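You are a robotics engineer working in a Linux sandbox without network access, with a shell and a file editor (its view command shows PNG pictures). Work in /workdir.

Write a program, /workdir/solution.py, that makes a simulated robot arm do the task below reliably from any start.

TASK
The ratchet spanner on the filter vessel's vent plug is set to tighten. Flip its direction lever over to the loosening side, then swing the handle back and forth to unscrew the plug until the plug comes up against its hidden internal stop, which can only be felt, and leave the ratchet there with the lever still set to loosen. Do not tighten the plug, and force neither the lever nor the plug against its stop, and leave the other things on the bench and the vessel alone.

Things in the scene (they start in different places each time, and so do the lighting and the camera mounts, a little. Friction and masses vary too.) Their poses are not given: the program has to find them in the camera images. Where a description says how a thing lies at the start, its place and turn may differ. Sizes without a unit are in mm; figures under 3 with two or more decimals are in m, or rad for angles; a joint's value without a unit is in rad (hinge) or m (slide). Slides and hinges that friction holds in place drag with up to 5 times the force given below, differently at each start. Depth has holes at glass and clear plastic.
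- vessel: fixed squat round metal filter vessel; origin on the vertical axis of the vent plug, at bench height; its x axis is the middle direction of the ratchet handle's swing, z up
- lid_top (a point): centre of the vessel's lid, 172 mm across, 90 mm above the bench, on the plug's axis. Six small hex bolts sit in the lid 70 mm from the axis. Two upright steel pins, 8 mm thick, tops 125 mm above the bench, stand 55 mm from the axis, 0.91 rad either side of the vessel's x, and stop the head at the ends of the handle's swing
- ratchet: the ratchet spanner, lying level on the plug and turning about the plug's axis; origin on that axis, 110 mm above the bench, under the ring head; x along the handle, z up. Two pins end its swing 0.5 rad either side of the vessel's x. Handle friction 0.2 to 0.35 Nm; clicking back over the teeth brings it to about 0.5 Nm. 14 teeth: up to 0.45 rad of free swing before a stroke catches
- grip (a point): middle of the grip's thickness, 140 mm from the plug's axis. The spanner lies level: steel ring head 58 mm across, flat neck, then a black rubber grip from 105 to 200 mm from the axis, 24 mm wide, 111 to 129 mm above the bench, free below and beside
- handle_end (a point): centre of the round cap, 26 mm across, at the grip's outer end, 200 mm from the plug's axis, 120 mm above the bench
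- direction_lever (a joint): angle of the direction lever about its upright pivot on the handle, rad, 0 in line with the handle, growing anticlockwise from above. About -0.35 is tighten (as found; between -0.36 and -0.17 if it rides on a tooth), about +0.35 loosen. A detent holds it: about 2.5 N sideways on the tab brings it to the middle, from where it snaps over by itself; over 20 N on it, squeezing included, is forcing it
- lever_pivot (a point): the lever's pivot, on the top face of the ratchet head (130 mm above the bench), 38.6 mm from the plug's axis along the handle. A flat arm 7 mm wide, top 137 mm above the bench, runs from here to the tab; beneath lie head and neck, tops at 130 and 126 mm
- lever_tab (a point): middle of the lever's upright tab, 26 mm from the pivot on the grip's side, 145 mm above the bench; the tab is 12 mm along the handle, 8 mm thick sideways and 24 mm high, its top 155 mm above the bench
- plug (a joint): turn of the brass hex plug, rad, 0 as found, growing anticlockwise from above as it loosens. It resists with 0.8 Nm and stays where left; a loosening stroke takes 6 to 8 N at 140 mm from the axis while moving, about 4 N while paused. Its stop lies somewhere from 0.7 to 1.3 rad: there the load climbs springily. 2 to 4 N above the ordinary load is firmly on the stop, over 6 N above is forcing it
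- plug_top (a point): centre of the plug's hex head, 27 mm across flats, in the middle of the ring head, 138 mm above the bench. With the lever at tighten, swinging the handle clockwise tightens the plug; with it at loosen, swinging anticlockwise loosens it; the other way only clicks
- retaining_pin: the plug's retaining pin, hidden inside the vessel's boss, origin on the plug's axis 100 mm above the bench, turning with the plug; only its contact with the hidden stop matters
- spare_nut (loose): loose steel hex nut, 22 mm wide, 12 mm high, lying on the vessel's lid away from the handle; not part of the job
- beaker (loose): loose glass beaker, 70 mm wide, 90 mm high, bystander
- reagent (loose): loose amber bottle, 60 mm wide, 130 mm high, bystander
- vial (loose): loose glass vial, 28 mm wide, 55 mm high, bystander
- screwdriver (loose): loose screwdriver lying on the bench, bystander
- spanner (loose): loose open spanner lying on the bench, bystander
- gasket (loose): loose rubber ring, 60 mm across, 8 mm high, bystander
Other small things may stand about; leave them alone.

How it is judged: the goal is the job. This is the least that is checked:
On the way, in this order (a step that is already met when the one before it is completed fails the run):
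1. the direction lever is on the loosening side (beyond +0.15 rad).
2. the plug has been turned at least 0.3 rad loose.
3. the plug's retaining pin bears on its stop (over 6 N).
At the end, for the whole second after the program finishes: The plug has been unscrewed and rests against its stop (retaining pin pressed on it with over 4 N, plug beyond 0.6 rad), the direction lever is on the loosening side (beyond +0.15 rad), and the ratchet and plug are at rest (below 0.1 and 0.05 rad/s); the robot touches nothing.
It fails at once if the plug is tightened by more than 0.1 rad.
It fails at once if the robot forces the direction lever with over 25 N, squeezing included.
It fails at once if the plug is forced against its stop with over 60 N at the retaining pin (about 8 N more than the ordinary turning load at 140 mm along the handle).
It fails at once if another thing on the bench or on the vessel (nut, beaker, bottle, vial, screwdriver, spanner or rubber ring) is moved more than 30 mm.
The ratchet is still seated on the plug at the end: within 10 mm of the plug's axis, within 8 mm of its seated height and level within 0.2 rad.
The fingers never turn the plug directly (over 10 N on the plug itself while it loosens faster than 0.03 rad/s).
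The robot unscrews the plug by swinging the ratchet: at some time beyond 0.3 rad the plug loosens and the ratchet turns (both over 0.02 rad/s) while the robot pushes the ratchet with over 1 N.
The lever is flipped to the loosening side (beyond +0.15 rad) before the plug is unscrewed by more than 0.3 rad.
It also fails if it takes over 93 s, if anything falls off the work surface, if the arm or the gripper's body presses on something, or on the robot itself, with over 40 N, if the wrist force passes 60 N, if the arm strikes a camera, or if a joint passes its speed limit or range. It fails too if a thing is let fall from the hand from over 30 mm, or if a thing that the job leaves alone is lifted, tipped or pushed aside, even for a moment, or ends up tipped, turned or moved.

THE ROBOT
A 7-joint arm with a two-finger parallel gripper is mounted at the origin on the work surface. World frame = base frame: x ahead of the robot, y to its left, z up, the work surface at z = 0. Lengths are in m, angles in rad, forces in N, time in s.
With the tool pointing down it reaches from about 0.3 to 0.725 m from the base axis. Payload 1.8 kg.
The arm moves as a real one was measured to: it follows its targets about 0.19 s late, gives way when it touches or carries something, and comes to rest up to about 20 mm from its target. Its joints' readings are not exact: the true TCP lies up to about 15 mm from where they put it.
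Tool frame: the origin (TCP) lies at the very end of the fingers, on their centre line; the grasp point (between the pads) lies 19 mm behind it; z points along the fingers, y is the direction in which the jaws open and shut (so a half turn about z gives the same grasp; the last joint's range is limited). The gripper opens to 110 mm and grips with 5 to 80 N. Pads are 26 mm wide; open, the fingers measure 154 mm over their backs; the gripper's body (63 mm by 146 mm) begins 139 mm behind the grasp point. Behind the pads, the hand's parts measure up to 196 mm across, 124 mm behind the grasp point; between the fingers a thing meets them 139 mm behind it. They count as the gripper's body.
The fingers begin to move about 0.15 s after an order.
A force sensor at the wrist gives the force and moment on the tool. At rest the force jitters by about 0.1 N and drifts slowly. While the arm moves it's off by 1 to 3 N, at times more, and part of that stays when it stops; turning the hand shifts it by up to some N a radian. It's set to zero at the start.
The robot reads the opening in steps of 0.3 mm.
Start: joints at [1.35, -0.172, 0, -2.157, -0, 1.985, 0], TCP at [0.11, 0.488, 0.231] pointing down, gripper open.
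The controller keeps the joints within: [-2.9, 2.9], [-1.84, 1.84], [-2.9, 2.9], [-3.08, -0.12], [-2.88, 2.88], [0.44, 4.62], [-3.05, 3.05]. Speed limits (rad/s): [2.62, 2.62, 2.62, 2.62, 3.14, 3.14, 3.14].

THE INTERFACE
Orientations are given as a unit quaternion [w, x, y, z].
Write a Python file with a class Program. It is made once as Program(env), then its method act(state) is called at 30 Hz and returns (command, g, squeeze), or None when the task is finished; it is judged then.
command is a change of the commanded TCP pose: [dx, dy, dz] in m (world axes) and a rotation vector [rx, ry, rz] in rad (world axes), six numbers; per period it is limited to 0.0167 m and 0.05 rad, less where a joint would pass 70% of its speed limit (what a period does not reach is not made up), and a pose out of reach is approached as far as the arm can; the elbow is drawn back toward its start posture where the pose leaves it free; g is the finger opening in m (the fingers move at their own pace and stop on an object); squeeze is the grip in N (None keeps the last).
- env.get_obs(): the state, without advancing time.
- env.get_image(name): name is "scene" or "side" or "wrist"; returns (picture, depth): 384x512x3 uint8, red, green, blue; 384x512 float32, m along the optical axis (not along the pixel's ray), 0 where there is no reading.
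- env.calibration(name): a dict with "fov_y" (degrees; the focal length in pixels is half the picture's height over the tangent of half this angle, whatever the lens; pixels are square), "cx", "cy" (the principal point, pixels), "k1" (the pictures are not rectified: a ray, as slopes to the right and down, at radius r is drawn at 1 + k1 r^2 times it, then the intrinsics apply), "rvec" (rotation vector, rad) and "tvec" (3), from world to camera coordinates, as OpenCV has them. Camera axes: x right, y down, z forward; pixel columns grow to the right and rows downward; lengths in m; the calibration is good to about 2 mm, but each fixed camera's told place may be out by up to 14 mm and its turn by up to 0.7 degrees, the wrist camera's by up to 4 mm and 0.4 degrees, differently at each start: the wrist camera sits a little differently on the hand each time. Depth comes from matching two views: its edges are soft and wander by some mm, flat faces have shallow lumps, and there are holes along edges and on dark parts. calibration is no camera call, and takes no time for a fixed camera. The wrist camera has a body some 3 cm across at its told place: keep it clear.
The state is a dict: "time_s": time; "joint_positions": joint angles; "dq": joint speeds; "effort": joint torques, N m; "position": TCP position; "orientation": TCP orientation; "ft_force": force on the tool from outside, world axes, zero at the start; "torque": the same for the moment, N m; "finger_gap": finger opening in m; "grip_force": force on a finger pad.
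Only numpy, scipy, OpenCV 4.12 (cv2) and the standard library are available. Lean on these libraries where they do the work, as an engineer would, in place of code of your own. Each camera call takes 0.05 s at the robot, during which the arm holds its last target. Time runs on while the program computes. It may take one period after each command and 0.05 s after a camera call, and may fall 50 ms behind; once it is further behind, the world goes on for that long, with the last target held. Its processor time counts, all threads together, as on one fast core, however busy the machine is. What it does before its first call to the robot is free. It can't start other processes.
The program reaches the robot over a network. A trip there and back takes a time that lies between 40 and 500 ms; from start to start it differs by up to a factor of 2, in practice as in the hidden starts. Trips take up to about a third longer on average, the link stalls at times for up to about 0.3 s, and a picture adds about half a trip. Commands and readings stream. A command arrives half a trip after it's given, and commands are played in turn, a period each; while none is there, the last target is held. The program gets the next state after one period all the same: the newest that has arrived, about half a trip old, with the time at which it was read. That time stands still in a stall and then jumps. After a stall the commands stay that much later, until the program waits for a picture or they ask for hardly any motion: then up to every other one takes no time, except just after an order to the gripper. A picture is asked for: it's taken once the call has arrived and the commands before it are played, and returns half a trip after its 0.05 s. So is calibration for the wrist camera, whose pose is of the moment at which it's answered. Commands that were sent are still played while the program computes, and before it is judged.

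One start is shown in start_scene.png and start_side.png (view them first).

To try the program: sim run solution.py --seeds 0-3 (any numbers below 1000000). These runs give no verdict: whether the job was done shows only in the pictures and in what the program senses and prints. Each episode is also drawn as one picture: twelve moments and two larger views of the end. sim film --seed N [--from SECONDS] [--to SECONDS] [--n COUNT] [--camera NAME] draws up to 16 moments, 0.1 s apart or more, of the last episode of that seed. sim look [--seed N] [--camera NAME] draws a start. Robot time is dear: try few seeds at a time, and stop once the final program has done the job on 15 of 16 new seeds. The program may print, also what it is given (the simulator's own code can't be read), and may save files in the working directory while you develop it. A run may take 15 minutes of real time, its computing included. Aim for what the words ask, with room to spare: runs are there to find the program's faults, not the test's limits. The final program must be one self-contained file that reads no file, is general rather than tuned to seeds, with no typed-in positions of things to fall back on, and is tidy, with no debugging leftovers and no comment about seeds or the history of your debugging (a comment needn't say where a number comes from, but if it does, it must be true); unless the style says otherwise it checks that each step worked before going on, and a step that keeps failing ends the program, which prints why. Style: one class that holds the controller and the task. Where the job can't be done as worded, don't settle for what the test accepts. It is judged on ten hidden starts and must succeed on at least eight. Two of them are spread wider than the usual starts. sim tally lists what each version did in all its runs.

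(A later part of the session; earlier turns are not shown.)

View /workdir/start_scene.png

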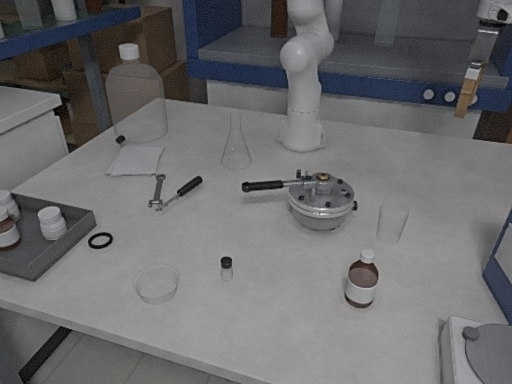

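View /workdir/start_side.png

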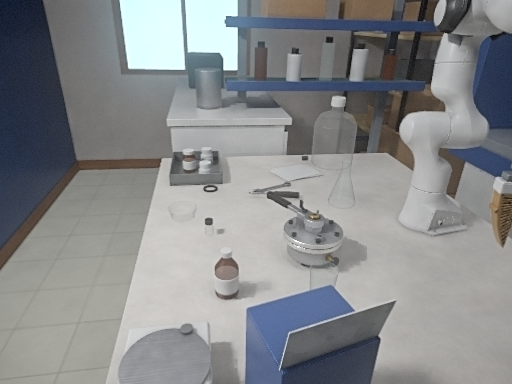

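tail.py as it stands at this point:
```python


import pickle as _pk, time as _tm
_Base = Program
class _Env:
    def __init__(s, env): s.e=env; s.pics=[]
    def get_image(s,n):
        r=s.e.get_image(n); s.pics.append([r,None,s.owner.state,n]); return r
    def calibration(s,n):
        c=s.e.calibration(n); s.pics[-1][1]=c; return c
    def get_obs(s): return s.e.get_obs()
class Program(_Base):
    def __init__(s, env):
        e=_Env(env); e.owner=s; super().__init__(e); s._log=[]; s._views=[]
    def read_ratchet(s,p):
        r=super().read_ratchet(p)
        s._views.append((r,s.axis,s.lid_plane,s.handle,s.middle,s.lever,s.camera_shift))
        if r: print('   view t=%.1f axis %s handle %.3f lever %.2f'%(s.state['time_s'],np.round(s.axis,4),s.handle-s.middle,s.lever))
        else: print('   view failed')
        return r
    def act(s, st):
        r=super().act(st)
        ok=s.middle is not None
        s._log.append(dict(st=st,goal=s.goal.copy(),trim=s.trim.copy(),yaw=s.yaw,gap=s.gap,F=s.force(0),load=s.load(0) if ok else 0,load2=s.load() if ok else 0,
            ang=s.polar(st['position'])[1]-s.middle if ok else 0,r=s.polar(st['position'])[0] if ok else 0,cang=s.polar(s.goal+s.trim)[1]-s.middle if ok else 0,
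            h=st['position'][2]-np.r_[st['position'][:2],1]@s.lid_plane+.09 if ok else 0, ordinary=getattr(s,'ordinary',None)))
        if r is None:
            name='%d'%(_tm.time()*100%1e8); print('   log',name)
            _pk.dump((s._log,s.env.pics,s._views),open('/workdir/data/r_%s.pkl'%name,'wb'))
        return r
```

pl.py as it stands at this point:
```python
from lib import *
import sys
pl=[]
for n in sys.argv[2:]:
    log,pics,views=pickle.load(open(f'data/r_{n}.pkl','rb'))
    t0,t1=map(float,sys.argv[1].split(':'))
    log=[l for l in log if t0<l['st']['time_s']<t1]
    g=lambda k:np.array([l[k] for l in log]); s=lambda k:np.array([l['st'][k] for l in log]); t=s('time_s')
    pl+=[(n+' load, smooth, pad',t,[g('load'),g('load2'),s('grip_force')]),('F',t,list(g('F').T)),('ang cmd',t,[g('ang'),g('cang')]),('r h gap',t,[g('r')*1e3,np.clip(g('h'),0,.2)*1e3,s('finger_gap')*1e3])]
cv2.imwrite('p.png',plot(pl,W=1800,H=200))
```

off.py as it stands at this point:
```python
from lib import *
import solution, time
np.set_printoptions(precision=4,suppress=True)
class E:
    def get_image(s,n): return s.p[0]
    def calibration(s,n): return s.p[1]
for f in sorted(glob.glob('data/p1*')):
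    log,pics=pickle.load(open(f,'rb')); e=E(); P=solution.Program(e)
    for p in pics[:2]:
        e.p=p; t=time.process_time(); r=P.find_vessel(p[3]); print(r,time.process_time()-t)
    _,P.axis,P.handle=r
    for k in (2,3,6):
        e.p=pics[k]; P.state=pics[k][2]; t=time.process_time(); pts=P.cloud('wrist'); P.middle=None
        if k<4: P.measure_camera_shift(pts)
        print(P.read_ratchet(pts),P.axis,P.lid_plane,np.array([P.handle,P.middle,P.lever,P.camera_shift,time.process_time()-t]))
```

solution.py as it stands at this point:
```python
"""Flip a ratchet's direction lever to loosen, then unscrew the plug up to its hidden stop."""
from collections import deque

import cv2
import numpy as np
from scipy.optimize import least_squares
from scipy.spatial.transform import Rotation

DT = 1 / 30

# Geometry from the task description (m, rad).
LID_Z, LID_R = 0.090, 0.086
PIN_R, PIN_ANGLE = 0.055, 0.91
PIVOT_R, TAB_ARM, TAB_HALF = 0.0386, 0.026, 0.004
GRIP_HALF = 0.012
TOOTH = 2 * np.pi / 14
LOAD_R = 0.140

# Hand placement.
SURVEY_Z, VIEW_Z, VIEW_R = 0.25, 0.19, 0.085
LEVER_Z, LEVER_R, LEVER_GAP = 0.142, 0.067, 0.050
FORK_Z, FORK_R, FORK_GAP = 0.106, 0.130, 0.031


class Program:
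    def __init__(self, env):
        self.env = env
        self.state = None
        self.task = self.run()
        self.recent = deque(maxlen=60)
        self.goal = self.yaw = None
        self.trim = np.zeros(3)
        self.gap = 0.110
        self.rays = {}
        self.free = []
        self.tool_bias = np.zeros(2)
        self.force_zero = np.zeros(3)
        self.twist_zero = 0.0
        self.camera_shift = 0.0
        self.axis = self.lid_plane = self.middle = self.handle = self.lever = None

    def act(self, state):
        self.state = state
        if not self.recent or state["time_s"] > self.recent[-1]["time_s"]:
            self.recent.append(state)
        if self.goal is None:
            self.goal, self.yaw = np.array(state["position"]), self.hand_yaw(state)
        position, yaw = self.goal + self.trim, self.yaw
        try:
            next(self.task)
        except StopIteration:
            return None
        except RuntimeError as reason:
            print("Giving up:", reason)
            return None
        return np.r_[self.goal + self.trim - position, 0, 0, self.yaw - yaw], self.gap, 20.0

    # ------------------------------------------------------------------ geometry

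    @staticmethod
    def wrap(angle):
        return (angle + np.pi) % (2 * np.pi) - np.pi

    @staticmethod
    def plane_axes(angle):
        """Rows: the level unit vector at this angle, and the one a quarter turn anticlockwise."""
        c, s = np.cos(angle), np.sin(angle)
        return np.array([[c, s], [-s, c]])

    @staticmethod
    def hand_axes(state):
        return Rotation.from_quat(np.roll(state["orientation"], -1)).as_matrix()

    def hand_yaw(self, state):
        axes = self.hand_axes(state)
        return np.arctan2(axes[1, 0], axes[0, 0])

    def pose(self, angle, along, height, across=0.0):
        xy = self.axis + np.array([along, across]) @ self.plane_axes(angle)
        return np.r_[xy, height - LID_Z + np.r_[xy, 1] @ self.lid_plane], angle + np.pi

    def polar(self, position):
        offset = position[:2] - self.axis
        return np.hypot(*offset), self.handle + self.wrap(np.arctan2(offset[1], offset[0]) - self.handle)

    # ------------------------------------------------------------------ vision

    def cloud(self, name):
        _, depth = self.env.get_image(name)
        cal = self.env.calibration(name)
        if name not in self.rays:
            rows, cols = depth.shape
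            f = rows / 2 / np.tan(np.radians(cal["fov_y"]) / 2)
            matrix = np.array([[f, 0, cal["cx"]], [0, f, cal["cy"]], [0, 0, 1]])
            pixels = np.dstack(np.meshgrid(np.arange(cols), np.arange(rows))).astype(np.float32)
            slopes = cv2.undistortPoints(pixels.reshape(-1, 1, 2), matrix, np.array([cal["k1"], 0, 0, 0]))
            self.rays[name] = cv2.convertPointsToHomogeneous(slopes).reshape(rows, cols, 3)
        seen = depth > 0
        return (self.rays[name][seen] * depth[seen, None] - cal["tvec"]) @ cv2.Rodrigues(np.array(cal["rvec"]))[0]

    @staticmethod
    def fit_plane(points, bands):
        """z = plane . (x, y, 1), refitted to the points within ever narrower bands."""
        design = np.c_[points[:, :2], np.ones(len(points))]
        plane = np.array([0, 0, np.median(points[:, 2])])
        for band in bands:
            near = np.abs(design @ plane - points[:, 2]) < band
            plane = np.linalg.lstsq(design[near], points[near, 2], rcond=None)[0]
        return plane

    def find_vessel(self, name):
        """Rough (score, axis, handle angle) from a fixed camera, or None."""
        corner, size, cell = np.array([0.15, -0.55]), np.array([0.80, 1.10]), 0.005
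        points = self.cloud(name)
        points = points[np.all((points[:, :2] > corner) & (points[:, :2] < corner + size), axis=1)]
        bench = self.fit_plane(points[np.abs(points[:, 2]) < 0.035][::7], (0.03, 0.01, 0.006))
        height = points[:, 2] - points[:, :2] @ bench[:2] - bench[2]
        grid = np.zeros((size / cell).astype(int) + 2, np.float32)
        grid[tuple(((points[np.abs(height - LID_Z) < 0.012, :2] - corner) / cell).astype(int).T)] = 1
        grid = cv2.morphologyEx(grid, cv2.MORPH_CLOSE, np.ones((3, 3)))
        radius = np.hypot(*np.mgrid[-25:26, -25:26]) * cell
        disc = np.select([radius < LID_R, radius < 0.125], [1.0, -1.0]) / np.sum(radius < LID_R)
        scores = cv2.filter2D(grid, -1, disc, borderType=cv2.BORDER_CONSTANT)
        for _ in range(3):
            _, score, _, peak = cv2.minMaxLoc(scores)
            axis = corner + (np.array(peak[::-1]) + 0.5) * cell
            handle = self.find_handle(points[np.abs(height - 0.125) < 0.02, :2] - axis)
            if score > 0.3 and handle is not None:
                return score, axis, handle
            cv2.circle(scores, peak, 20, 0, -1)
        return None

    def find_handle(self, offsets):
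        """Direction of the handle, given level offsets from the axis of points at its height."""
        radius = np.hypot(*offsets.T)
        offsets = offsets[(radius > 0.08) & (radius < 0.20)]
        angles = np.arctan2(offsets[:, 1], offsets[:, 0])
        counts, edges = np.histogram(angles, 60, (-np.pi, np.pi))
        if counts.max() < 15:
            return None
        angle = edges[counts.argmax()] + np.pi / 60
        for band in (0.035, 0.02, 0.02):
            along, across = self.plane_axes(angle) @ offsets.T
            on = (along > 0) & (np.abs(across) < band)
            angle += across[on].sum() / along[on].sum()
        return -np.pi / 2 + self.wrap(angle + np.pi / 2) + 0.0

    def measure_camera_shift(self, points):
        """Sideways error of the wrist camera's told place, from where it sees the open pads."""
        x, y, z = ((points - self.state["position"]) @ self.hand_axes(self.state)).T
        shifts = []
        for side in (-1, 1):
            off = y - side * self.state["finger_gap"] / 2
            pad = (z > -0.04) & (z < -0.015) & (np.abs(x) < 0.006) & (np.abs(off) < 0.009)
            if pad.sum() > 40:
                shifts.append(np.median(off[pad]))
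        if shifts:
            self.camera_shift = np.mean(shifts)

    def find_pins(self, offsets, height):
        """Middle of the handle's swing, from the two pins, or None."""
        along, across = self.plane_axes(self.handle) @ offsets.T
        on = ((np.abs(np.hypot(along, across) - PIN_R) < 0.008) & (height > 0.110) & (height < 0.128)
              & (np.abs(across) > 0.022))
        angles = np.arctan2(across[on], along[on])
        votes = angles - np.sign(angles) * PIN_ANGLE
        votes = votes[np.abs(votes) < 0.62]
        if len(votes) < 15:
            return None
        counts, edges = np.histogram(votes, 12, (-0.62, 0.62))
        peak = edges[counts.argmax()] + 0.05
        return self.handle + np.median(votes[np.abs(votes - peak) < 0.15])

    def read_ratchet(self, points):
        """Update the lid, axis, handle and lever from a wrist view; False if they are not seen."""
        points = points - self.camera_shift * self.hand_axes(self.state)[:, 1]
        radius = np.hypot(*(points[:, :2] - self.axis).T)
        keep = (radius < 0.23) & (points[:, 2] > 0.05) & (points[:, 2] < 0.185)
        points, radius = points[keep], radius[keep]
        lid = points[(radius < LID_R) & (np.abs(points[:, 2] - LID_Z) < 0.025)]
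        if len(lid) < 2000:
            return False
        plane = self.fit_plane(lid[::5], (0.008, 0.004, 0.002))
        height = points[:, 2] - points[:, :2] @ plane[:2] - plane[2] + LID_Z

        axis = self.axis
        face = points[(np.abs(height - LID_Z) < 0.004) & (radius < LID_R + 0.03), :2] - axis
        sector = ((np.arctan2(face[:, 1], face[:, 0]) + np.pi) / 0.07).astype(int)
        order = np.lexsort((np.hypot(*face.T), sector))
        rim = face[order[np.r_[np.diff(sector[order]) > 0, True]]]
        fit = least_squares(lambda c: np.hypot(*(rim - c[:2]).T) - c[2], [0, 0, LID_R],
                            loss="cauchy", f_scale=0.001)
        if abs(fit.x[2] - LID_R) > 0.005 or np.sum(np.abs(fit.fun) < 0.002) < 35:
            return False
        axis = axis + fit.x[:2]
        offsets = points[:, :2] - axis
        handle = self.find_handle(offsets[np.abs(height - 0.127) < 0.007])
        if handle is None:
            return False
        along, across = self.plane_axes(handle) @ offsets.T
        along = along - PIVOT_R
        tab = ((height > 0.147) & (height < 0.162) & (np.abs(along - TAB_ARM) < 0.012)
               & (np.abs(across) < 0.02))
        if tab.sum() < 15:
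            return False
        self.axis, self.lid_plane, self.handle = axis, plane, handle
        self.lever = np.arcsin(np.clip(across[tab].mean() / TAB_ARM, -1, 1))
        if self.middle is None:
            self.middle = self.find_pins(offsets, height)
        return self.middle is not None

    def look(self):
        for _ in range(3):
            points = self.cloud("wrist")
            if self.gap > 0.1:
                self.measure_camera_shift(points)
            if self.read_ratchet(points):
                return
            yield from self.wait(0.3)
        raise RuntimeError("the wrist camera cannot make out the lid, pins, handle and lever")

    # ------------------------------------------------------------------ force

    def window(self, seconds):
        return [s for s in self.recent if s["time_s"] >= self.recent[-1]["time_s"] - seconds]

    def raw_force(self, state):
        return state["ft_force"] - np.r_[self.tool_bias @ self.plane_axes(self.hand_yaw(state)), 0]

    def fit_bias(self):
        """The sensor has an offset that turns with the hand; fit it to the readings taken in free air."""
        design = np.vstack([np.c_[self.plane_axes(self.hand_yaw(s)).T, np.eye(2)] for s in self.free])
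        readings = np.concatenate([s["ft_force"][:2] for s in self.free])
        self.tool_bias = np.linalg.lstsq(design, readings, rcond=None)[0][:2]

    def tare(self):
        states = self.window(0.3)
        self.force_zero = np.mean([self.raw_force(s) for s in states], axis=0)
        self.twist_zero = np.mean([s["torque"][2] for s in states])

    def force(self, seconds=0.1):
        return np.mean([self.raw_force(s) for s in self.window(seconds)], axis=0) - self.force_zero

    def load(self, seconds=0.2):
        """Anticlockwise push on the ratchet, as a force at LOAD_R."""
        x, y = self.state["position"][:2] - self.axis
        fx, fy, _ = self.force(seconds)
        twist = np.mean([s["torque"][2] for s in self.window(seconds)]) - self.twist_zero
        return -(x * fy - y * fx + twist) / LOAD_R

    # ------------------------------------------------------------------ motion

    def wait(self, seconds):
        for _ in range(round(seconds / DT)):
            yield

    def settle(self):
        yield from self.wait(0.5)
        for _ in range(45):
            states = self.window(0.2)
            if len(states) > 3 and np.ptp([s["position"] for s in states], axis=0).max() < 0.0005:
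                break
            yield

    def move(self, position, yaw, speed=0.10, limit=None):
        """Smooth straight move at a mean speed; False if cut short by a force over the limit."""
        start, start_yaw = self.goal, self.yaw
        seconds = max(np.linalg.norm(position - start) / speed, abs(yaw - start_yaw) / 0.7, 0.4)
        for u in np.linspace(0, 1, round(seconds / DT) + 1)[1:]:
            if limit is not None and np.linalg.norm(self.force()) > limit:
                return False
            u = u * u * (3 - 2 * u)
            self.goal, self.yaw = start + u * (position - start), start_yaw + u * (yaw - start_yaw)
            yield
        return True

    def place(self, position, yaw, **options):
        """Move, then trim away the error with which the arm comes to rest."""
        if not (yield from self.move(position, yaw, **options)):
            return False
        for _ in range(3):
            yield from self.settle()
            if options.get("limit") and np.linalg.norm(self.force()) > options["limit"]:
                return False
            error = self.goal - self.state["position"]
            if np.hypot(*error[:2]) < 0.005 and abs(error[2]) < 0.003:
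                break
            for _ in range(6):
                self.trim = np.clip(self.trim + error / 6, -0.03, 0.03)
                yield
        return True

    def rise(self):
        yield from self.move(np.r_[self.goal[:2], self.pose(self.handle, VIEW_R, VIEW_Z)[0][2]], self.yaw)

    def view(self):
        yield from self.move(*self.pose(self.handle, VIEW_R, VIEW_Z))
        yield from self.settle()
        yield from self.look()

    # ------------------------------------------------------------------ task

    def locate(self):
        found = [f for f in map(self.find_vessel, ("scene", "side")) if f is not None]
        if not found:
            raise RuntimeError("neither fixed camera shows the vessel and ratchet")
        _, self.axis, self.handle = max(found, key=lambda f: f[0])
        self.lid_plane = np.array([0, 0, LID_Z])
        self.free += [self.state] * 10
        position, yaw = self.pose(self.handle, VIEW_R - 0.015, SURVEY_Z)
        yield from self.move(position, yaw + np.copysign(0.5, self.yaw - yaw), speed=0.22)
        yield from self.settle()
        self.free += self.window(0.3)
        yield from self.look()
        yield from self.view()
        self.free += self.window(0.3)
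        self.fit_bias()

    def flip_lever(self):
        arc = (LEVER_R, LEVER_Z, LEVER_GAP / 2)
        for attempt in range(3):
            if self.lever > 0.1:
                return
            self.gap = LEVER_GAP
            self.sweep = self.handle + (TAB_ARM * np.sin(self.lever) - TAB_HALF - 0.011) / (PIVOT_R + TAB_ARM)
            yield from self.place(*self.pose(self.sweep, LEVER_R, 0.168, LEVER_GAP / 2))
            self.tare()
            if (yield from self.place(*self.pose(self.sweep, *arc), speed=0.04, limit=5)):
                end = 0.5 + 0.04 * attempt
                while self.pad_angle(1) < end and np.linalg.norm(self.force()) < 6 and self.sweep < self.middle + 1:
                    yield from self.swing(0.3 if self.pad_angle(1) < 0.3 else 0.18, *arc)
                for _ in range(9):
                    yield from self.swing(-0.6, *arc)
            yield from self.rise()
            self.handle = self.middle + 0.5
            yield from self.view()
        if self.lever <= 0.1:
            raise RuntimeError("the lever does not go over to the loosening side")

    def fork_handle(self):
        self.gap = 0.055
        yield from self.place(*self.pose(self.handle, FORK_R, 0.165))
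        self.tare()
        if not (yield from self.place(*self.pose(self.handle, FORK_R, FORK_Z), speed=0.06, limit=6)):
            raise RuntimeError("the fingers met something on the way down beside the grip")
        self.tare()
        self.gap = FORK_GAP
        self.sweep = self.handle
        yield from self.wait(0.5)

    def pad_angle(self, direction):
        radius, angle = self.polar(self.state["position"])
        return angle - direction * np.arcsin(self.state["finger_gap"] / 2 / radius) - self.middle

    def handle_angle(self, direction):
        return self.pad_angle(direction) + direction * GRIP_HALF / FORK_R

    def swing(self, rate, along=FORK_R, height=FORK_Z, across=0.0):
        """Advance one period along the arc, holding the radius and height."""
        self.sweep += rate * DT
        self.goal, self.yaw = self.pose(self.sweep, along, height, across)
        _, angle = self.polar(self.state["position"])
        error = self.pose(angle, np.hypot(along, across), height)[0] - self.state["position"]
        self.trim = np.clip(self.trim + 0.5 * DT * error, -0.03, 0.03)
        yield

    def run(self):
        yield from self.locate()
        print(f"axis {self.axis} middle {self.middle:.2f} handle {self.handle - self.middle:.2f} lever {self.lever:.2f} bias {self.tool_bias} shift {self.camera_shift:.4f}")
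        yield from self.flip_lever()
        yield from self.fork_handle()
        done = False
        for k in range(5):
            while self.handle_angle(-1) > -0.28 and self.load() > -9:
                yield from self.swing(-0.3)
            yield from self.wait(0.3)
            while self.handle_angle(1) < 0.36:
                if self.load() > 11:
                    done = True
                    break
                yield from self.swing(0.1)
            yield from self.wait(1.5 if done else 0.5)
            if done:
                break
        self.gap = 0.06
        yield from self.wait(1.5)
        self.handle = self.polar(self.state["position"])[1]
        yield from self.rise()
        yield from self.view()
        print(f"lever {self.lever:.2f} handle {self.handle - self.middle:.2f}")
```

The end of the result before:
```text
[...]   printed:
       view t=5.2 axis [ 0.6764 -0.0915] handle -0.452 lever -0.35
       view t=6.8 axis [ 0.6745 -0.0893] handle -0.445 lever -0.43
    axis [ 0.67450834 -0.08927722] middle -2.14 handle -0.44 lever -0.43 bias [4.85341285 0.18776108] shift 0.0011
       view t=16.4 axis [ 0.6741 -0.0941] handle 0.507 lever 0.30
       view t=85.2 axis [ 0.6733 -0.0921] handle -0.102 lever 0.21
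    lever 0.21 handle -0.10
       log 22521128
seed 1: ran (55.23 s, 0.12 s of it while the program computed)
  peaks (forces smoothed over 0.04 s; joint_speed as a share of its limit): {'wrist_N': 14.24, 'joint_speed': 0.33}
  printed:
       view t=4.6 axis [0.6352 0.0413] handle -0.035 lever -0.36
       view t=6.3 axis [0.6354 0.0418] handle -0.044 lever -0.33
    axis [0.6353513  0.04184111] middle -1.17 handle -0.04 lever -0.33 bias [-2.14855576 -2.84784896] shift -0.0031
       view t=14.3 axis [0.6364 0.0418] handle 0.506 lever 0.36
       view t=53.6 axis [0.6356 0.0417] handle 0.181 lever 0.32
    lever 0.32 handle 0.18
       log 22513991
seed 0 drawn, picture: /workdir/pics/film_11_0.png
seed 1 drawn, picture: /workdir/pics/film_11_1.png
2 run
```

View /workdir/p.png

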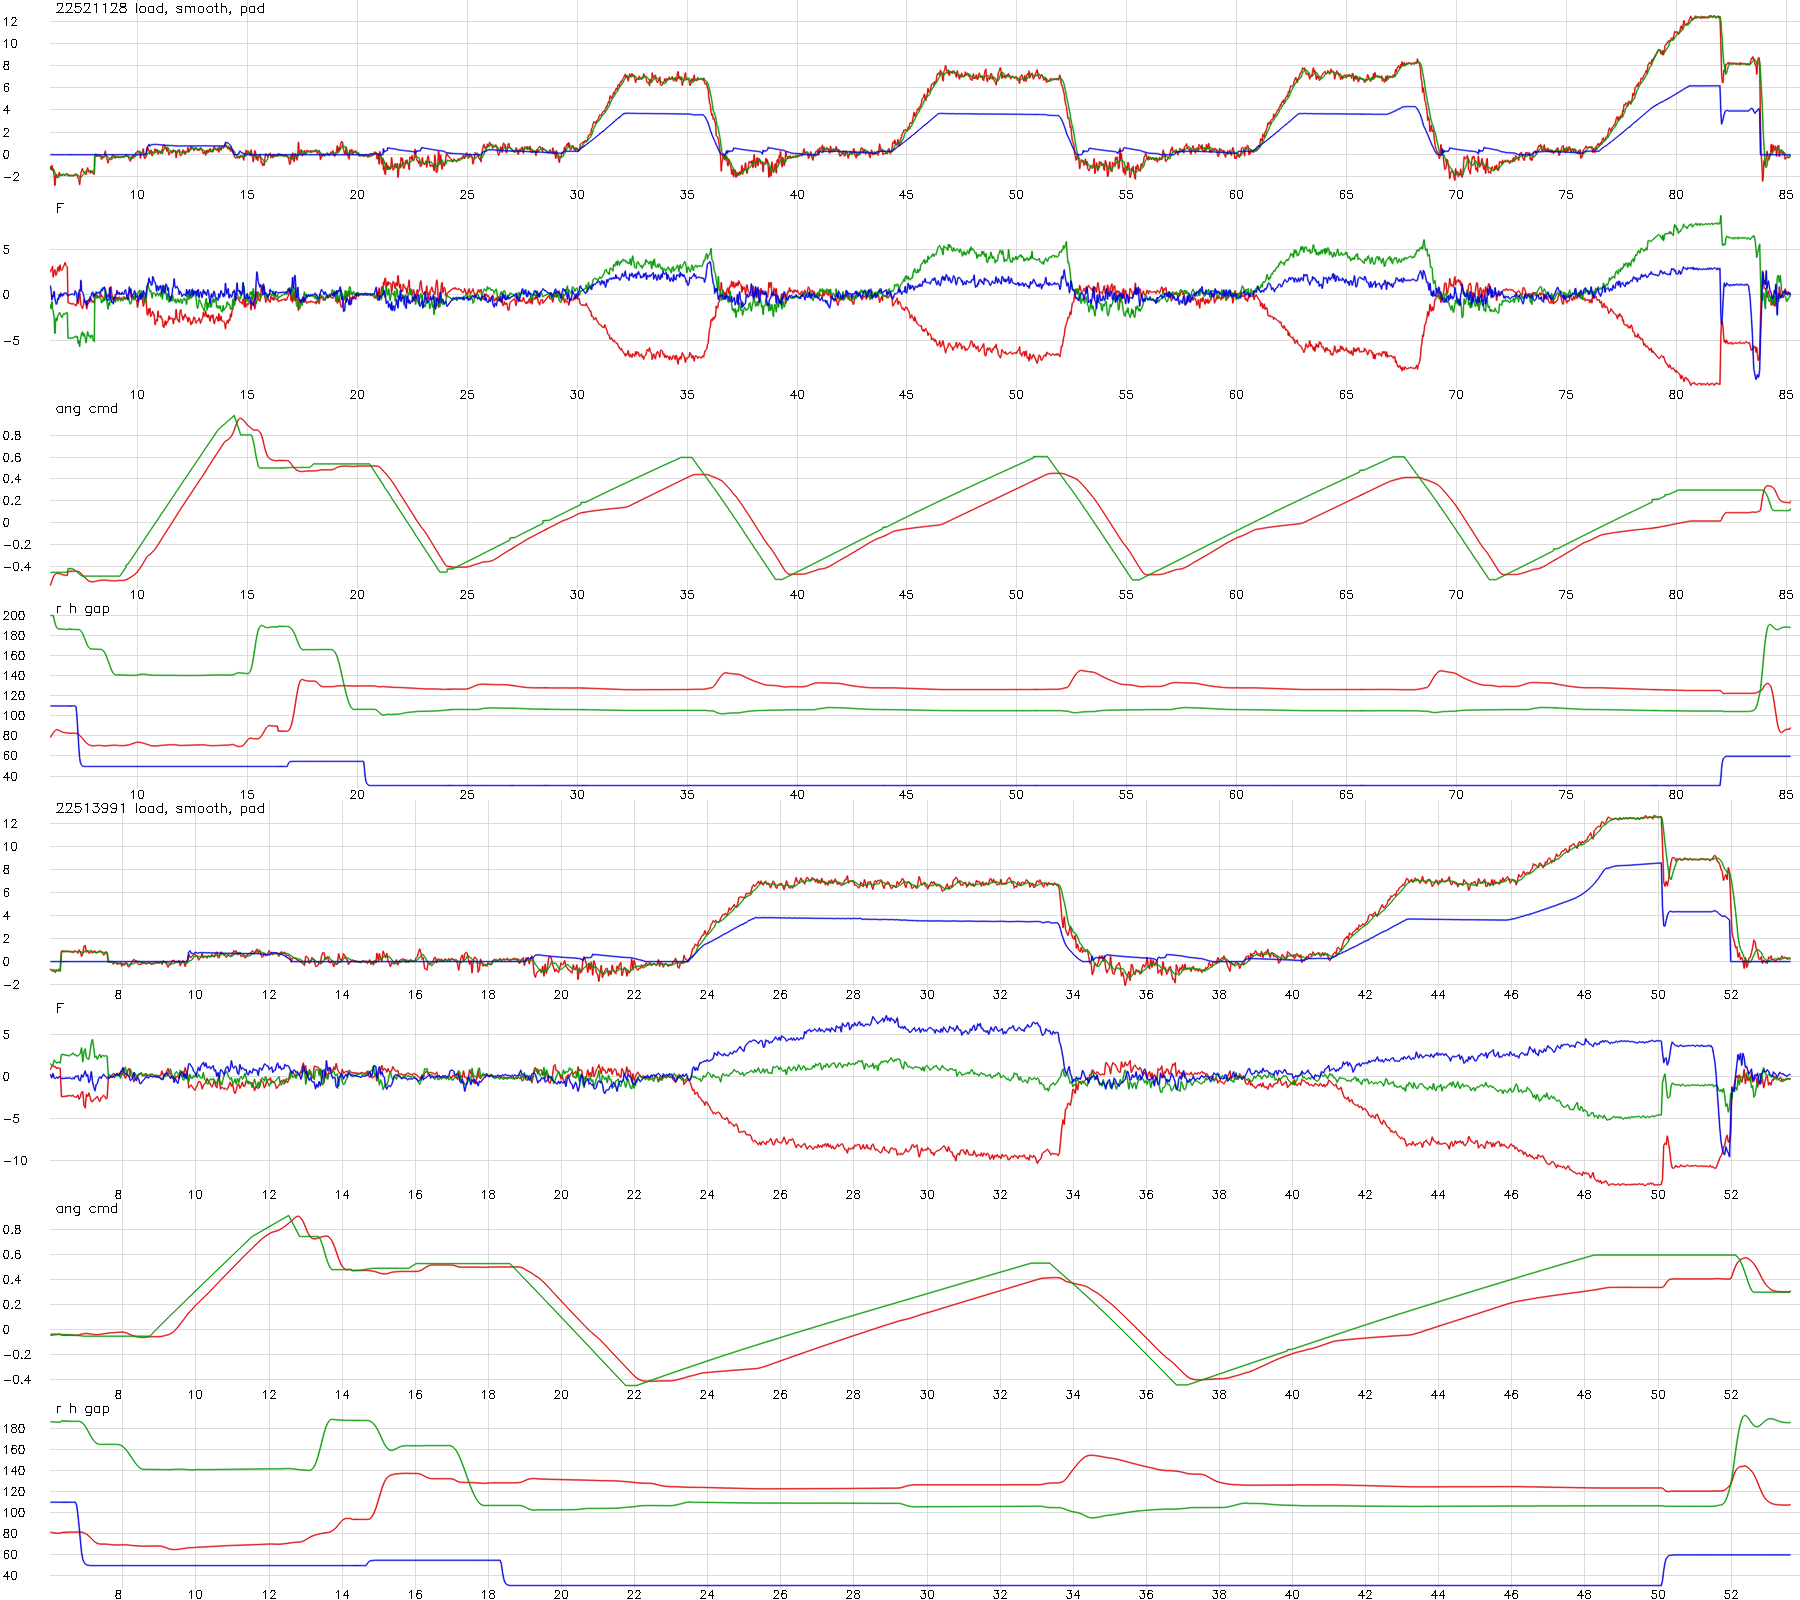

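```bash
cd /workdir; cat > solution.py <<'E'
"""Flip a ratchet's direction lever to loosen, then unscrew the plug up to its hidden stop.

The fixed cameras find the vessel roughly and the wrist camera measures it from above. One finger
carries the lever's tab round until the end pin holds the handle and the lever goes over. The
fingers then straddle the grip like a fork and swing it, slowing as the load rises, until the load
stays firmly above what the plug took at first.

Steps are generators that yield once per control period. Handle angles grow anticlockwise from
above, and a "load" is the moment about the plug's axis given as a force at LOAD_R.
"""
from collections import deque

import cv2
import numpy as np
from scipy.optimize import least_squares
from scipy.spatial.transform import Rotation

DT = 1 / 30
ARM_LAG = 0.22

# Vessel and ratchet (m, rad).
LID_Z, LID_R = 0.090, 0.086
PIN_R, PIN_ANGLE, SWING = 0.055, 0.91, 0.5
PIVOT_R, TAB_ARM, TAB_HALF = 0.0386, 0.026, 0.004
GRIP_HALF = 0.012
TOOTH = 2 * np.pi / 14
EARLIEST_STOP = 0.7
LOAD_R = 0.140

# Fingertip heights, distances from the plug's axis and finger openings (m).
SURVEY_Z, VIEW_Z, HOVER_Z, VIEW_R, OPEN_GAP = 0.250, 0.190, 0.168, 0.080, 0.110
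LEVER_Z, LEVER_R, LEVER_GAP = 0.142, 0.067, 0.050
FORK_Z, FORK_R, FORK_GAP, CLEAR_GAP = 0.108, 0.130, 0.034, 0.060
SQUEEZE = 20.0

# Decisions (rad, N).
LEVER_OVER = 0.05       # a lever seen beyond this has passed its detent
TOUCH_LIMIT = 6.0       # most force on the lever, or on anything met while going down
STROKE_END = 0.36       # strokes end short of the pins, so that a pin is not taken for the stop
CATCH_LOAD = 2.5        # load above the handle's own drag that shows the pawl has caught
STOP_LOAD = 2.7         # load above the ordinary at which pushing ends
FIRM_LOAD = 2.2         # load above the ordinary that must then remain
JAM_LOAD = 20.0
MAX_STROKES = 6


class Program:
    def __init__(self, env):
        self.env = env
        self.task = self.run()
        self.state = None
        self.recent = deque(maxlen=60)      # the last distinct states
        self.stale = 0                      # periods since a new state arrived
        self.trips = []                     # measured network round trips

        self.goal = self.yaw = None         # where the hand should be
        self.trim = np.zeros(3)             # added to the goal to cancel the arm's standing error
        self.gap = OPEN_GAP
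        self.sweep = 0.0                    # commanded angle about the plug's axis
        self.give = 0.0                     # angle by which the loaded arm stays behind it

        self.tool_bias = np.zeros(2)        # force sensor offset that turns with the hand
        self.force_zero = np.zeros(3)
        self.twist_zero = 0.0

        self.rays = {}
        self.camera_shift = 0.0
        self.axis = None                    # plug's axis, xy
        self.lid_plane = np.array([0, 0, LID_Z])
        self.middle = None                  # direction of the middle of the swing
        self.handle = None                  # direction of the handle
        self.lever = None

        self.drag = 0.0                     # load of the handle alone
        self.turning_loads = []             # loads met while the stop was still out of reach
        self.ordinary = None                # their median
        self.turned = 0.0                   # estimated turn of the plug

    def act(self, state):
        self.state = state
        if self.recent and state["time_s"] <= self.recent[-1]["time_s"]:
            self.stale += 1
        else:
            self.stale = 0
            self.recent.append(state)
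        if self.goal is None:
            self.goal, self.yaw = np.array(state["position"]), self.hand_yaw(state)
        position, yaw = self.goal + self.trim, self.yaw
        try:
            next(self.task)
        except StopIteration:
            return None
        return np.r_[self.goal + self.trim - position, 0, 0, self.yaw - yaw], self.gap, SQUEEZE

    # ---------------------------------------------------------------- geometry

    @staticmethod
    def wrap(angle, about):
        """The same direction, within half a turn of another."""
        return about + (angle - about + np.pi) % (2 * np.pi) - np.pi

    @staticmethod
    def level_axes(angle):
        """Rows: the level unit vector at this angle, and the one a quarter turn anticlockwise."""
        c, s = np.cos(angle), np.sin(angle)
        return np.array([[c, s], [-s, c]])

    @staticmethod
    def hand_axes(state):
        return Rotation.from_quat(np.roll(state["orientation"], -1)).as_matrix()

    def hand_yaw(self, state):
        axes = self.hand_axes(state)
        return np.arctan2(axes[1, 0], axes[0, 0])

    def pose(self, angle, along, height, across=0.0):
        """TCP position and yaw on a ray from the plug: jaws across the ray, camera toward the plug."""
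        xy = self.axis + np.array([along, across]) @ self.level_axes(angle)
        return np.r_[xy, height - LID_Z + np.r_[xy, 1] @ self.lid_plane], angle + np.pi

    def polar(self, position):
        x, y = position[:2] - self.axis
        return np.hypot(x, y), self.wrap(np.arctan2(y, x), self.middle)

    def pad_angle(self, direction):
        """Angle from mid-swing of the pad that pushes in this direction (+1 anticlockwise)."""
        radius, angle = self.polar(self.state["position"])
        return angle - direction * np.arcsin(self.state["finger_gap"] / 2 / radius) - self.middle

    def handle_angle(self, direction):
        """Angle from mid-swing of the handle, while the fork pushes it in this direction."""
        return self.pad_angle(direction) + direction * GRIP_HALF / FORK_R

    # ---------------------------------------------------------------- vision

    def cloud(self, name):
        """World points of one depth picture."""
        _, depth = self.env.get_image(name)
        asked = self.env.get_obs()["time_s"]
        cal = self.env.calibration(name)
        if name == "wrist":
            self.trips.append(self.env.get_obs()["time_s"] - asked)
        if name not in self.rays:
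            rows, cols = depth.shape
            f = rows / 2 / np.tan(np.radians(cal["fov_y"]) / 2)
            matrix = np.array([[f, 0, cal["cx"]], [0, f, cal["cy"]], [0, 0, 1]])
            pixels = np.dstack(np.meshgrid(np.arange(cols), np.arange(rows))).astype(np.float32)
            slopes = cv2.undistortPoints(pixels.reshape(-1, 1, 2), matrix, np.array([cal["k1"], 0, 0, 0]))
            self.rays[name] = cv2.convertPointsToHomogeneous(slopes).reshape(rows, cols, 3)
        seen = depth > 0
        points = self.rays[name][seen] * depth[seen, None]
        return (points - cal["tvec"]) @ Rotation.from_rotvec(cal["rvec"]).as_matrix()

    @staticmethod
    def fit_plane(points, bands):
        """Plane z = p . (x, y, 1), refitted to the points within ever narrower bands of it."""
        design = np.c_[points[:, :2], np.ones(len(points))]
        plane = np.array([0, 0, np.median(points[:, 2])])
        for band in bands:
            near = np.abs(design @ plane - points[:, 2]) < band
            plane = np.linalg.lstsq(design[near], points[near, 2], rcond=None)[0]
        return plane

    def find_vessel(self, name):
        """Rough (score, axis, handle direction) from a fixed camera: a lid-high disc with a handle."""
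        corner, size, cell = np.array([0.15, -0.55]), np.array([0.80, 1.10]), 0.005
        points = self.cloud(name)
        points = points[np.all((points[:, :2] > corner) & (points[:, :2] < corner + size), axis=1)]
        bench = self.fit_plane(points[np.abs(points[:, 2]) < 0.035][::7], (0.03, 0.01, 0.006))
        xy, height = points[:, :2], points[:, 2] - points[:, :2] @ bench[:2] - bench[2]
        grid = np.zeros((size / cell).astype(int) + 2, np.float32)
        grid[tuple(((xy[np.abs(height - LID_Z) < 0.012] - corner) / cell).astype(int).T)] = 1
        grid = cv2.morphologyEx(grid, cv2.MORPH_CLOSE, np.ones((3, 3)))
        radius = np.hypot(*np.mgrid[-25:26, -25:26]) * cell
        disc = np.select([radius < LID_R, radius < 0.125], [1.0, -1.0]) / np.sum(radius < LID_R)
        scores = cv2.filter2D(grid, -1, disc, borderType=cv2.BORDER_CONSTANT)
        for _ in range(3):
            _, score, _, peak = cv2.minMaxLoc(scores)
            axis = corner + (np.array(peak[::-1]) + 0.5) * cell
            handle = self.find_handle(xy[np.abs(height - 0.125) < 0.02] - axis)
            if score > 0.3 and handle is not None:
                return score, axis, handle
            cv2.circle(scores, peak, 20, 0, -1)
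        return None

    def find_handle(self, offsets):
        """Direction of the handle from the level offsets of points at its height, or None."""
        radius = np.hypot(*offsets.T)
        angles = np.arctan2(offsets[:, 1], offsets[:, 0])
        near = (radius > 0.08) & (radius < 0.20)
        # The handle is the ray that is covered over most of its length.
        counts, edges, _ = np.histogram2d(angles[near], radius[near], (60, 12), ((-np.pi, np.pi), (0.08, 0.20)))
        covered = (counts + np.roll(counts, -1, axis=0) > 0).sum(axis=1)
        best = np.argmax(covered + counts.sum(axis=1) / (counts.sum() + 1))
        if covered[best] < 4:
            return None
        angle = edges[best + 1]
        for band in (0.03, 0.02, 0.02):
            along, across = self.level_axes(angle) @ offsets[near].T
            on = (along > 0) & (np.abs(across) < band)
            if not on.any():
                return None
            angle += across[on].sum() / along[on].sum()
        # Of the equal directions, take the one whose hand yaw the last joint can reach.
        return self.wrap(angle, -np.pi)

    @staticmethod
    def find_lid_centre(offsets):
        """Centre of the circle through the outermost of the lid's points, or None."""
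        if len(offsets) < 1000:
            return None
        sector = ((np.arctan2(offsets[:, 1], offsets[:, 0]) + np.pi) / 0.07).astype(int)
        order = np.lexsort((np.hypot(*offsets.T), sector))
        rim = offsets[order[np.r_[np.diff(sector[order]) > 0, True]]]
        circle = [0, 0, LID_R]
        for scale in (0.005, 0.001):
            fit = least_squares(lambda c: np.hypot(*(rim - c[:2]).T) - c[2], circle, loss="cauchy", f_scale=scale)
            circle = fit.x
        if abs(circle[2] - LID_R) > 0.005 or np.sum(np.abs(fit.fun) < 0.002) < 35:
            return None
        return circle[:2]

    @staticmethod
    def find_middle(along, across, height):
        """Angle from the handle to the middle between the two pins, or None."""
        on_pin = ((np.abs(np.hypot(along, across) - PIN_R) < 0.008) & (np.abs(across) > 0.022)
                  & (height > 0.110) & (height < 0.128))
        angles = np.arctan2(across[on_pin], along[on_pin])
        votes = angles - np.sign(angles) * PIN_ANGLE
        counts, edges = np.histogram(votes, 12, (-0.6, 0.6))
        if counts.max() < 8:
            return None
        return np.median(votes[np.abs(votes - edges[counts.argmax()] - 0.05) < 0.15])

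    @staticmethod
    def find_lever(along, across, height):
        """Angle of the lever from the top of its tab, or None."""
        on_tab = ((np.abs(along - PIVOT_R - TAB_ARM) < 0.012) & (np.abs(across) < 0.02)
                  & (height > 0.147) & (height < 0.162))
        if on_tab.sum() < 15:
            return None
        return np.arcsin(across[on_tab].mean() / TAB_ARM)

    def measure_camera_shift(self, points):
        """Sideways error of the wrist camera's told place, from where it sees the open pads."""
        x, y, z = ((points - self.state["position"]) @ self.hand_axes(self.state)).T
        shifts = []
        for side in (-1, 1):
            off = y - side * self.state["finger_gap"] / 2
            pad = (z > -0.04) & (z < -0.015) & (np.abs(x) < 0.006) & (np.abs(off) < 0.009)
            if pad.sum() > 40:
                shifts.append(np.median(off[pad]))
        if shifts:
            self.camera_shift = np.mean(shifts)

    def read_ratchet(self, points):
        """Update the lid, axis, handle and lever from a wrist view; False if one is not seen."""
        points = points - self.camera_shift * self.hand_axes(self.state)[:, 1]
        radius = np.hypot(*(points[:, :2] - self.axis).T)
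        near = (radius < 0.24) & (points[:, 2] > 0.05) & (points[:, 2] < 0.19)
        points, radius = points[near], radius[near]
        lid = points[(radius < LID_R) & (np.abs(points[:, 2] - LID_Z) < 0.025)]
        if len(lid) < 2000:
            return False
        plane = self.fit_plane(lid[::5], (0.008, 0.004, 0.002))
        xy, height = points[:, :2], points[:, 2] - points[:, :2] @ plane[:2] - plane[2] + LID_Z
        centre = self.find_lid_centre(xy[(np.abs(height - LID_Z) < 0.004) & (radius < LID_R + 0.045)] - self.axis)
        if centre is None:
            return False
        self.axis, self.lid_plane = self.axis + centre, plane
        handle = self.find_handle(xy[np.abs(height - 0.127) < 0.007] - self.axis)
        if handle is None:
            return False
        self.handle = self.wrap(handle, self.handle)
        along, across = self.level_axes(handle) @ (xy - self.axis).T
        to_middle = self.find_middle(along, across, height)
        if self.middle is None and to_middle is not None:
            self.middle = self.handle + to_middle
        self.lever = self.find_lever(along, across, height)
        return self.middle is not None and self.lever is not None

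    def look(self):
        points = self.cloud("wrist")
        self.measure_camera_shift(points)
        return self.read_ratchet(points)

    def view(self):
        """Measure the ratchet from just above it, with the fingers open."""
        self.gap = OPEN_GAP
        for across in (0.0, 0.015, -0.015):
            yield from self.move(*self.pose(self.handle, VIEW_R, VIEW_Z, across))
            yield from self.settle()
            if self.look():
                return
        raise RuntimeError("the wrist camera cannot make out the lid, pins, handle and lever")

    # ---------------------------------------------------------------- force

    def window(self, seconds):
        return [s for s in self.recent if s["time_s"] >= self.recent[-1]["time_s"] - seconds]

    def fit_tool_bias(self, states):
        """Fit the sensor offset that turns with the hand to readings taken in free air."""
        design = np.vstack([np.c_[self.level_axes(self.hand_yaw(s)).T, np.eye(2)] for s in states])
        readings = np.concatenate([s["ft_force"][:2] for s in states])
        self.tool_bias = np.linalg.lstsq(design, readings, rcond=None)[0][:2]

    def force(self, seconds=0.1):
        bias = np.r_[self.tool_bias @ self.level_axes(self.hand_yaw(self.state)), 0]
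        return np.mean([s["ft_force"] for s in self.window(seconds)], axis=0) - bias - self.force_zero

    def twist(self, seconds):
        return np.mean([s["torque"][2] for s in self.window(seconds)]) - self.twist_zero

    def tare(self):
        self.force_zero = self.force_zero + self.force(0.25)
        self.twist_zero += self.twist(0.25)

    def load(self, seconds=0.15):
        """Anticlockwise load on the ratchet."""
        x, y = self.state["position"][:2] - self.axis
        fx, fy, _ = self.force(seconds)
        return -(x * fy - y * fx + self.twist(seconds)) / LOAD_R

    def pressed(self, limit):
        return np.linalg.norm(self.force()) > limit

    # ---------------------------------------------------------------- motion

    def lag(self):
        """Time from a command to the reading that shows its effect."""
        return ARM_LAG + min(self.trips)

    def wait(self, seconds):
        for _ in range(round(seconds / DT)):
            yield

    def settle(self):
        yield from self.wait(0.55 + min(self.trips, default=0.1))
        for _ in range(45):
            positions = [s["position"] for s in self.window(0.2)]
            if not self.stale and len(positions) > 3 and np.ptp(positions, axis=0).max() < 0.0005:
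                return
            yield

    def move(self, position, yaw, speed=0.10, limit=np.inf):
        """Smooth straight move at a mean speed; False if a force over the limit cuts it short."""
        start, start_yaw = self.goal, self.yaw
        seconds = max(np.linalg.norm(position - start) / speed, abs(yaw - start_yaw) / 0.7, 0.4)
        for u in np.linspace(0, 1, round(seconds / DT) + 1)[1:]:
            if self.pressed(limit):
                return False
            u = u * u * (3 - 2 * u)
            self.goal, self.yaw = start + u * (position - start), start_yaw + u * (yaw - start_yaw)
            yield
        return True

    def place(self, position, yaw, speed=0.10, limit=np.inf):
        """Move, then trim away the error with which the arm comes to rest; False if that fails."""
        if not (yield from self.move(position, yaw, speed, limit)):
            return False
        for corrections_left in (2, 1, 0):
            yield from self.settle()
            if self.pressed(limit):
                return False
            error = self.goal - self.state["position"]
            if (np.hypot(*error[:2]) < 0.005 and abs(error[2]) < 0.003) or not corrections_left:
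                break
            for _ in range(6):
                self.trim = np.clip(self.trim + error / 6, -0.03, 0.03)
                yield
        return np.hypot(*error[:2]) < 0.009 and abs(error[2]) < 0.006

    def lower(self, angle, along, height, across=0.0):
        """Hover over a spot and go down on it, feeling for anything in the way; False if that fails."""
        if not (yield from self.place(*self.pose(angle, along, HOVER_Z, across))):
            return False
        self.tare()
        self.sweep, self.give = angle, 0.0
        return (yield from self.place(*self.pose(angle, along, height, across), 0.05, TOUCH_LIMIT))

    def rise(self):
        height = self.pose(self.handle, VIEW_R, VIEW_Z)[0][2]
        yield from self.move(np.r_[self.goal[:2], height], self.yaw)

    def swing(self, rate, along=FORK_R, height=FORK_Z, across=0.0):
        """One period of an arc about the plug's axis: slower on a slow link, paused in a stall."""
        rate *= min(1.0, 0.35 / self.lag()) if self.stale < 3 else 0.0
        self.sweep += rate * DT
        _, angle = self.polar(self.state["position"])
        if not self.stale:
            behind = self.sweep - rate * self.lag() - (angle - np.arctan2(across, along))
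            self.give += (behind - self.give) * DT / 0.4
            # Under load the pad's friction holds the hand, and trimming would only build up force.
            if not self.pressed(3.0):
                error = self.pose(angle, np.hypot(along, across), height)[0] - self.state["position"]
                self.trim = np.clip(self.trim + 0.5 * DT * error, -0.03, 0.03)
        self.goal, yaw = self.pose(self.sweep, along, height, across)
        self.yaw += np.clip(yaw - self.give - self.yaw, -0.03, 0.03)
        yield

    # ---------------------------------------------------------------- task

    def run(self):
        try:
            yield from self.locate()
            yield from self.flip_lever()
            yield from self.fork_handle()
            try:
                yield from self.unscrew()
            except RuntimeError:
                yield from self.release()
                raise
            yield from self.release()
            yield from self.check_result()
        except RuntimeError as reason:
            print(f"Giving up: {reason}.")

    def locate(self):
        for _ in range(3):
            found = [f for f in map(self.find_vessel, ("scene", "side")) if f is not None]
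            if found:
                break
        else:
            raise RuntimeError("neither fixed camera shows the vessel and its ratchet")
        _, self.axis, self.handle = max(found, key=lambda f: f[0])
        # The two views are taken at different yaws, which also shows the force sensor's offset.
        free_air = [self.state] * 6
        position, yaw = self.pose(self.handle, VIEW_R, SURVEY_Z)
        yield from self.move(position, yaw + np.copysign(0.5, self.yaw - yaw), speed=0.22)
        yield from self.settle()
        free_air += self.window(0.25)
        self.look()
        yield from self.view()
        self.fit_tool_bias(free_air + self.window(0.25))

    def flip_lever(self):
        """The handle turns more easily than the lever, so the push goes on until the pin holds it."""
        arc = (LEVER_R, LEVER_Z, LEVER_GAP / 2)
        for attempt in range(3):
            if self.lever > LEVER_OVER:
                break
            self.gap = LEVER_GAP
            beside_tab = TAB_ARM * np.sin(self.lever) - TAB_HALF - 0.012
            if (yield from self.lower(self.handle + beside_tab / (PIVOT_R + TAB_ARM), *arc)):
                end = SWING + 0.05 * attempt
                while (self.pad_angle(1) < end and not self.pressed(TOUCH_LIMIT + 2 * attempt)
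                       and self.sweep - self.middle < end + 0.7):
                    yield from self.swing(0.3 if self.pad_angle(1) < 0.3 else 0.18, *arc)
                self.handle = self.middle + min(self.pad_angle(1), SWING)
                yield from self.move(*self.pose(self.middle + self.pad_angle(1) - 0.12, *arc))
            yield from self.rise()
            yield from self.view()
        if self.lever <= LEVER_OVER:
            raise RuntimeError("the lever does not go over to the loosening side")

    def fork_handle(self):
        for _ in range(3):
            self.gap = CLEAR_GAP
            if (yield from self.lower(self.handle, FORK_R, FORK_Z)):
                self.tare()
                self.gap = FORK_GAP
                yield from self.wait(0.4)
                return
            yield from self.rise()
            yield from self.view()
        raise RuntimeError("the fingers cannot be put down either side of the grip")

    def click_back(self, end):
        """Swing clockwise over the teeth, noting the handle's own drag."""
        rate, drags = 0.4, []
        while self.handle_angle(-1) - rate * self.lag() > end:
            if self.load() < -TOUCH_LIMIT or self.sweep - self.middle < end - 0.4:
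                break
            if self.load() < 0:
                drags.append(-self.load())
            yield from self.swing(-rate)
        if drags:
            self.drag = np.median(drags)
        for _ in range(round(self.lag() / DT)):
            yield from self.swing(0.0)

    def stroke(self):
        """One loosening stroke; True if it ends with the plug firmly on its stop."""
        caught_at, turned_before = None, self.turned
        while (angle := self.handle_angle(1)) < STROKE_END:
            load = self.load()
            if load > JAM_LOAD or self.sweep - self.middle > STROKE_END + 0.8:
                raise RuntimeError("the handle will not move on")
            if load < self.drag + CATCH_LOAD:
                caught_at = None
            elif caught_at is None:
                caught_at = angle
            else:
                self.turned = turned_before + angle - caught_at
                if angle - caught_at > 0.07 and self.turned < EARLIEST_STOP - 0.15:
                    self.turning_loads.append(load)
                    if len(self.turning_loads) >= 15:
                        self.ordinary = np.median(self.turning_loads)

            if self.ordinary is None:
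                yield from self.swing(0.3 if caught_at is None else 0.15)
            elif load < self.ordinary + STOP_LOAD:
                yield from self.swing(np.clip(0.05 * (self.ordinary + STOP_LOAD + 0.3 - load), 0.03, 0.3))
            else:
                yield from self.wait(self.lag() + 0.3)
                if self.load(0.3) > self.ordinary + FIRM_LOAD:
                    return True
        return False

    def unscrew(self):
        back_to = -STROKE_END
        for _ in range(MAX_STROKES):
            turned_before = self.turned
            yield from self.click_back(back_to)
            if (yield from self.stroke()):
                return
            # Going back well over one tooth is enough, unless this stroke gained little.
            back_to = STROKE_END - TOOTH - 0.15 if self.turned - turned_before > 0.2 else -STROKE_END
        raise RuntimeError(f"no stop was felt in {MAX_STROKES} strokes")

    def release(self):
        """Take the load off the grip, open the fingers and lift them clear."""
        self.handle = self.middle + self.handle_angle(1) - 0.03
        yield from self.move(*self.pose(self.handle, FORK_R, FORK_Z), speed=0.05)
        self.gap = CLEAR_GAP
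        yield from self.settle()
        yield from self.rise()

    def check_result(self):
        yield from self.view()
        if self.lever <= LEVER_OVER:
            raise RuntimeError("the lever is no longer on the loosening side")
        if self.handle - self.middle > SWING - 0.04:
            raise RuntimeError("the handle met its end pin, not the plug its stop")
        if self.turned < EARLIEST_STOP - 0.15:
            raise RuntimeError(f"the plug stuck after only {self.turned:.2f} rad")
        print(f"Done: the plug is on its stop after about {self.turned:.2f} rad, with the lever at loosen.")
E
cat > tail.py <<'E'


import pickle as _pk, time as _tm
_Base = Program
class _Env:
    def __init__(s, env): s.e=env; s.pics=[]
    def get_image(s,n):
        r=s.e.get_image(n); s.pics.append([r,None,s.owner.state,n]); return r
    def calibration(s,n):
        c=s.e.calibration(n); s.pics[-1][1]=c; return c
    def get_obs(s): return s.e.get_obs()
class Program(_Base):
    def __init__(s, env):
        e=_Env(env); e.owner=s; super().__init__(e); s._log=[]; s._views=[]
    def read_ratchet(s,p):
        r=super().read_ratchet(p)
        s._views.append((r,s.axis,s.lid_plane,s.handle,s.middle,s.lever,s.camera_shift))
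        if r: print('   view t=%.1f axis %s mid %.2f handle %.3f lever %.2f shift %.1f'%(s.state['time_s'],np.round(s.axis,4),s.middle,s.handle-s.middle,s.lever,s.camera_shift*1e3))
        else: print('   view failed')
        return r
    def stroke(s):
        r=yield from super().stroke()
        print('   stroke t=%.1f turned %.2f drag %.1f ord %s load %.1f angle %.2f'%(s.state['time_s'],s.turned,s.drag,s.ordinary and round(s.ordinary,2),s.load(.3),s.handle_angle(1)))
        return r
    def act(s, st):
        r=super().act(st)
        ok=s.middle is not None
        s._log.append(dict(st=st,goal=s.goal.copy(),trim=s.trim.copy(),yaw=s.yaw,gap=s.gap,F=s.force(0),load=s.load(0) if ok else 0,load2=s.load() if ok else 0,
            ang=s.polar(st['position'])[1]-s.middle if ok else 0,r=s.polar(st['position'])[0] if ok else 0,cang=s.polar(s.goal+s.trim)[1]-s.middle if ok else 0,
            hy=s.wrap(s.hand_yaw(st)-np.pi-s.middle,0) if ok else 0,
            h=st['position'][2]-np.r_[st['position'][:2],1]@s.lid_plane+.09 if ok else 0, ordinary=getattr(s,'ordinary',None)))
        if r is None:
            name='%d'%(_tm.time()*100%1e8); print('   log',name,'trips',np.round(s.trips,3),'peak above ord %.1f'%(max(l['load2'] for l in s._log)-(s.ordinary or 0)))
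            _pk.dump((s._log,s.env.pics,s._views),open('/workdir/data/r_%s.pkl'%name,'wb'))
        return r
E
sed -i "s/\[g('ang'),g('cang')\]/[g('ang'),g('cang'),g('hy')]/" pl.py
sed -i 's/    def calibration(s,n): return s.p\[1\]/&\n    def get_obs(s): return {"time_s":0}/' off.py; python3 off.py
```

```text
(0.5884243845939636, array([0.6325, 0.0575]), np.float64(-1.230095179847381)) 0.21752322200000007
(0.6720256805419922, array([0.6275, 0.0575]), np.float64(-1.2390653278319848)) 0.2097225079999998
True [0.6366 0.0408] [ 0.0196 -0.03    0.0832] [-1.2213 -1.1684 -0.3861 -0.0026  0.3278]
True [0.6361 0.0434] [ 0.0204 -0.026   0.0824] [-1.2177 -1.1705 -0.3809 -0.0028  0.2261]
True [0.6334 0.0428] [ 0.0173 -0.0273  0.0828] [-1.218  -1.1748 -0.3464 -0.0028  0.178 ]
(0.6773847341537476, array([0.6425, 0.1325]), np.float64(-2.1144793958712125)) 0.24035393999999988
(0.6816719770431519, array([0.6575, 0.1325]), np.float64(-2.128351574579826)) 0.2232012280000002
True [0.6519 0.1074] [ 0.023  -0.0219  0.0846] [-2.1183 -1.7731 -0.2793  0.0005  0.3059]
True [0.6508 0.1096] [ 0.0239 -0.0213  0.0833] [-2.1112 -1.775  -0.2837  0.0004  0.2209]
True [0.6484 0.1097] [ 0.0229 -0.0206  0.083 ] [-2.1121 -1.7753 -0.2854  0.0004  0.1721]
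(0.7224008440971375, array([ 0.6675, -0.0775]), np.float64(-2.6334366988337923)) 0.22111355700000024
(0.6848874092102051, array([ 0.6725, -0.0725]), np.float64(-2.536685630665236)) 0.20608464800000004
True [ 0.6765 -0.0906] [ 0.0108 -0.0208  0.0861] [-2.5939 -2.1434 -0.3766  0.0008  0.3213]
True [ 0.6761 -0.0886] [ 0.0113 -0.0207  0.0859] [-2.5926 -2.1383 -0.3808  0.0012  0.2238]
True [ 0.6748 -0.0869] [ 0.0114 -0.0204  0.0855] [-2.5966 -2.1491 -0.3473  0.0012  0.1762]
```

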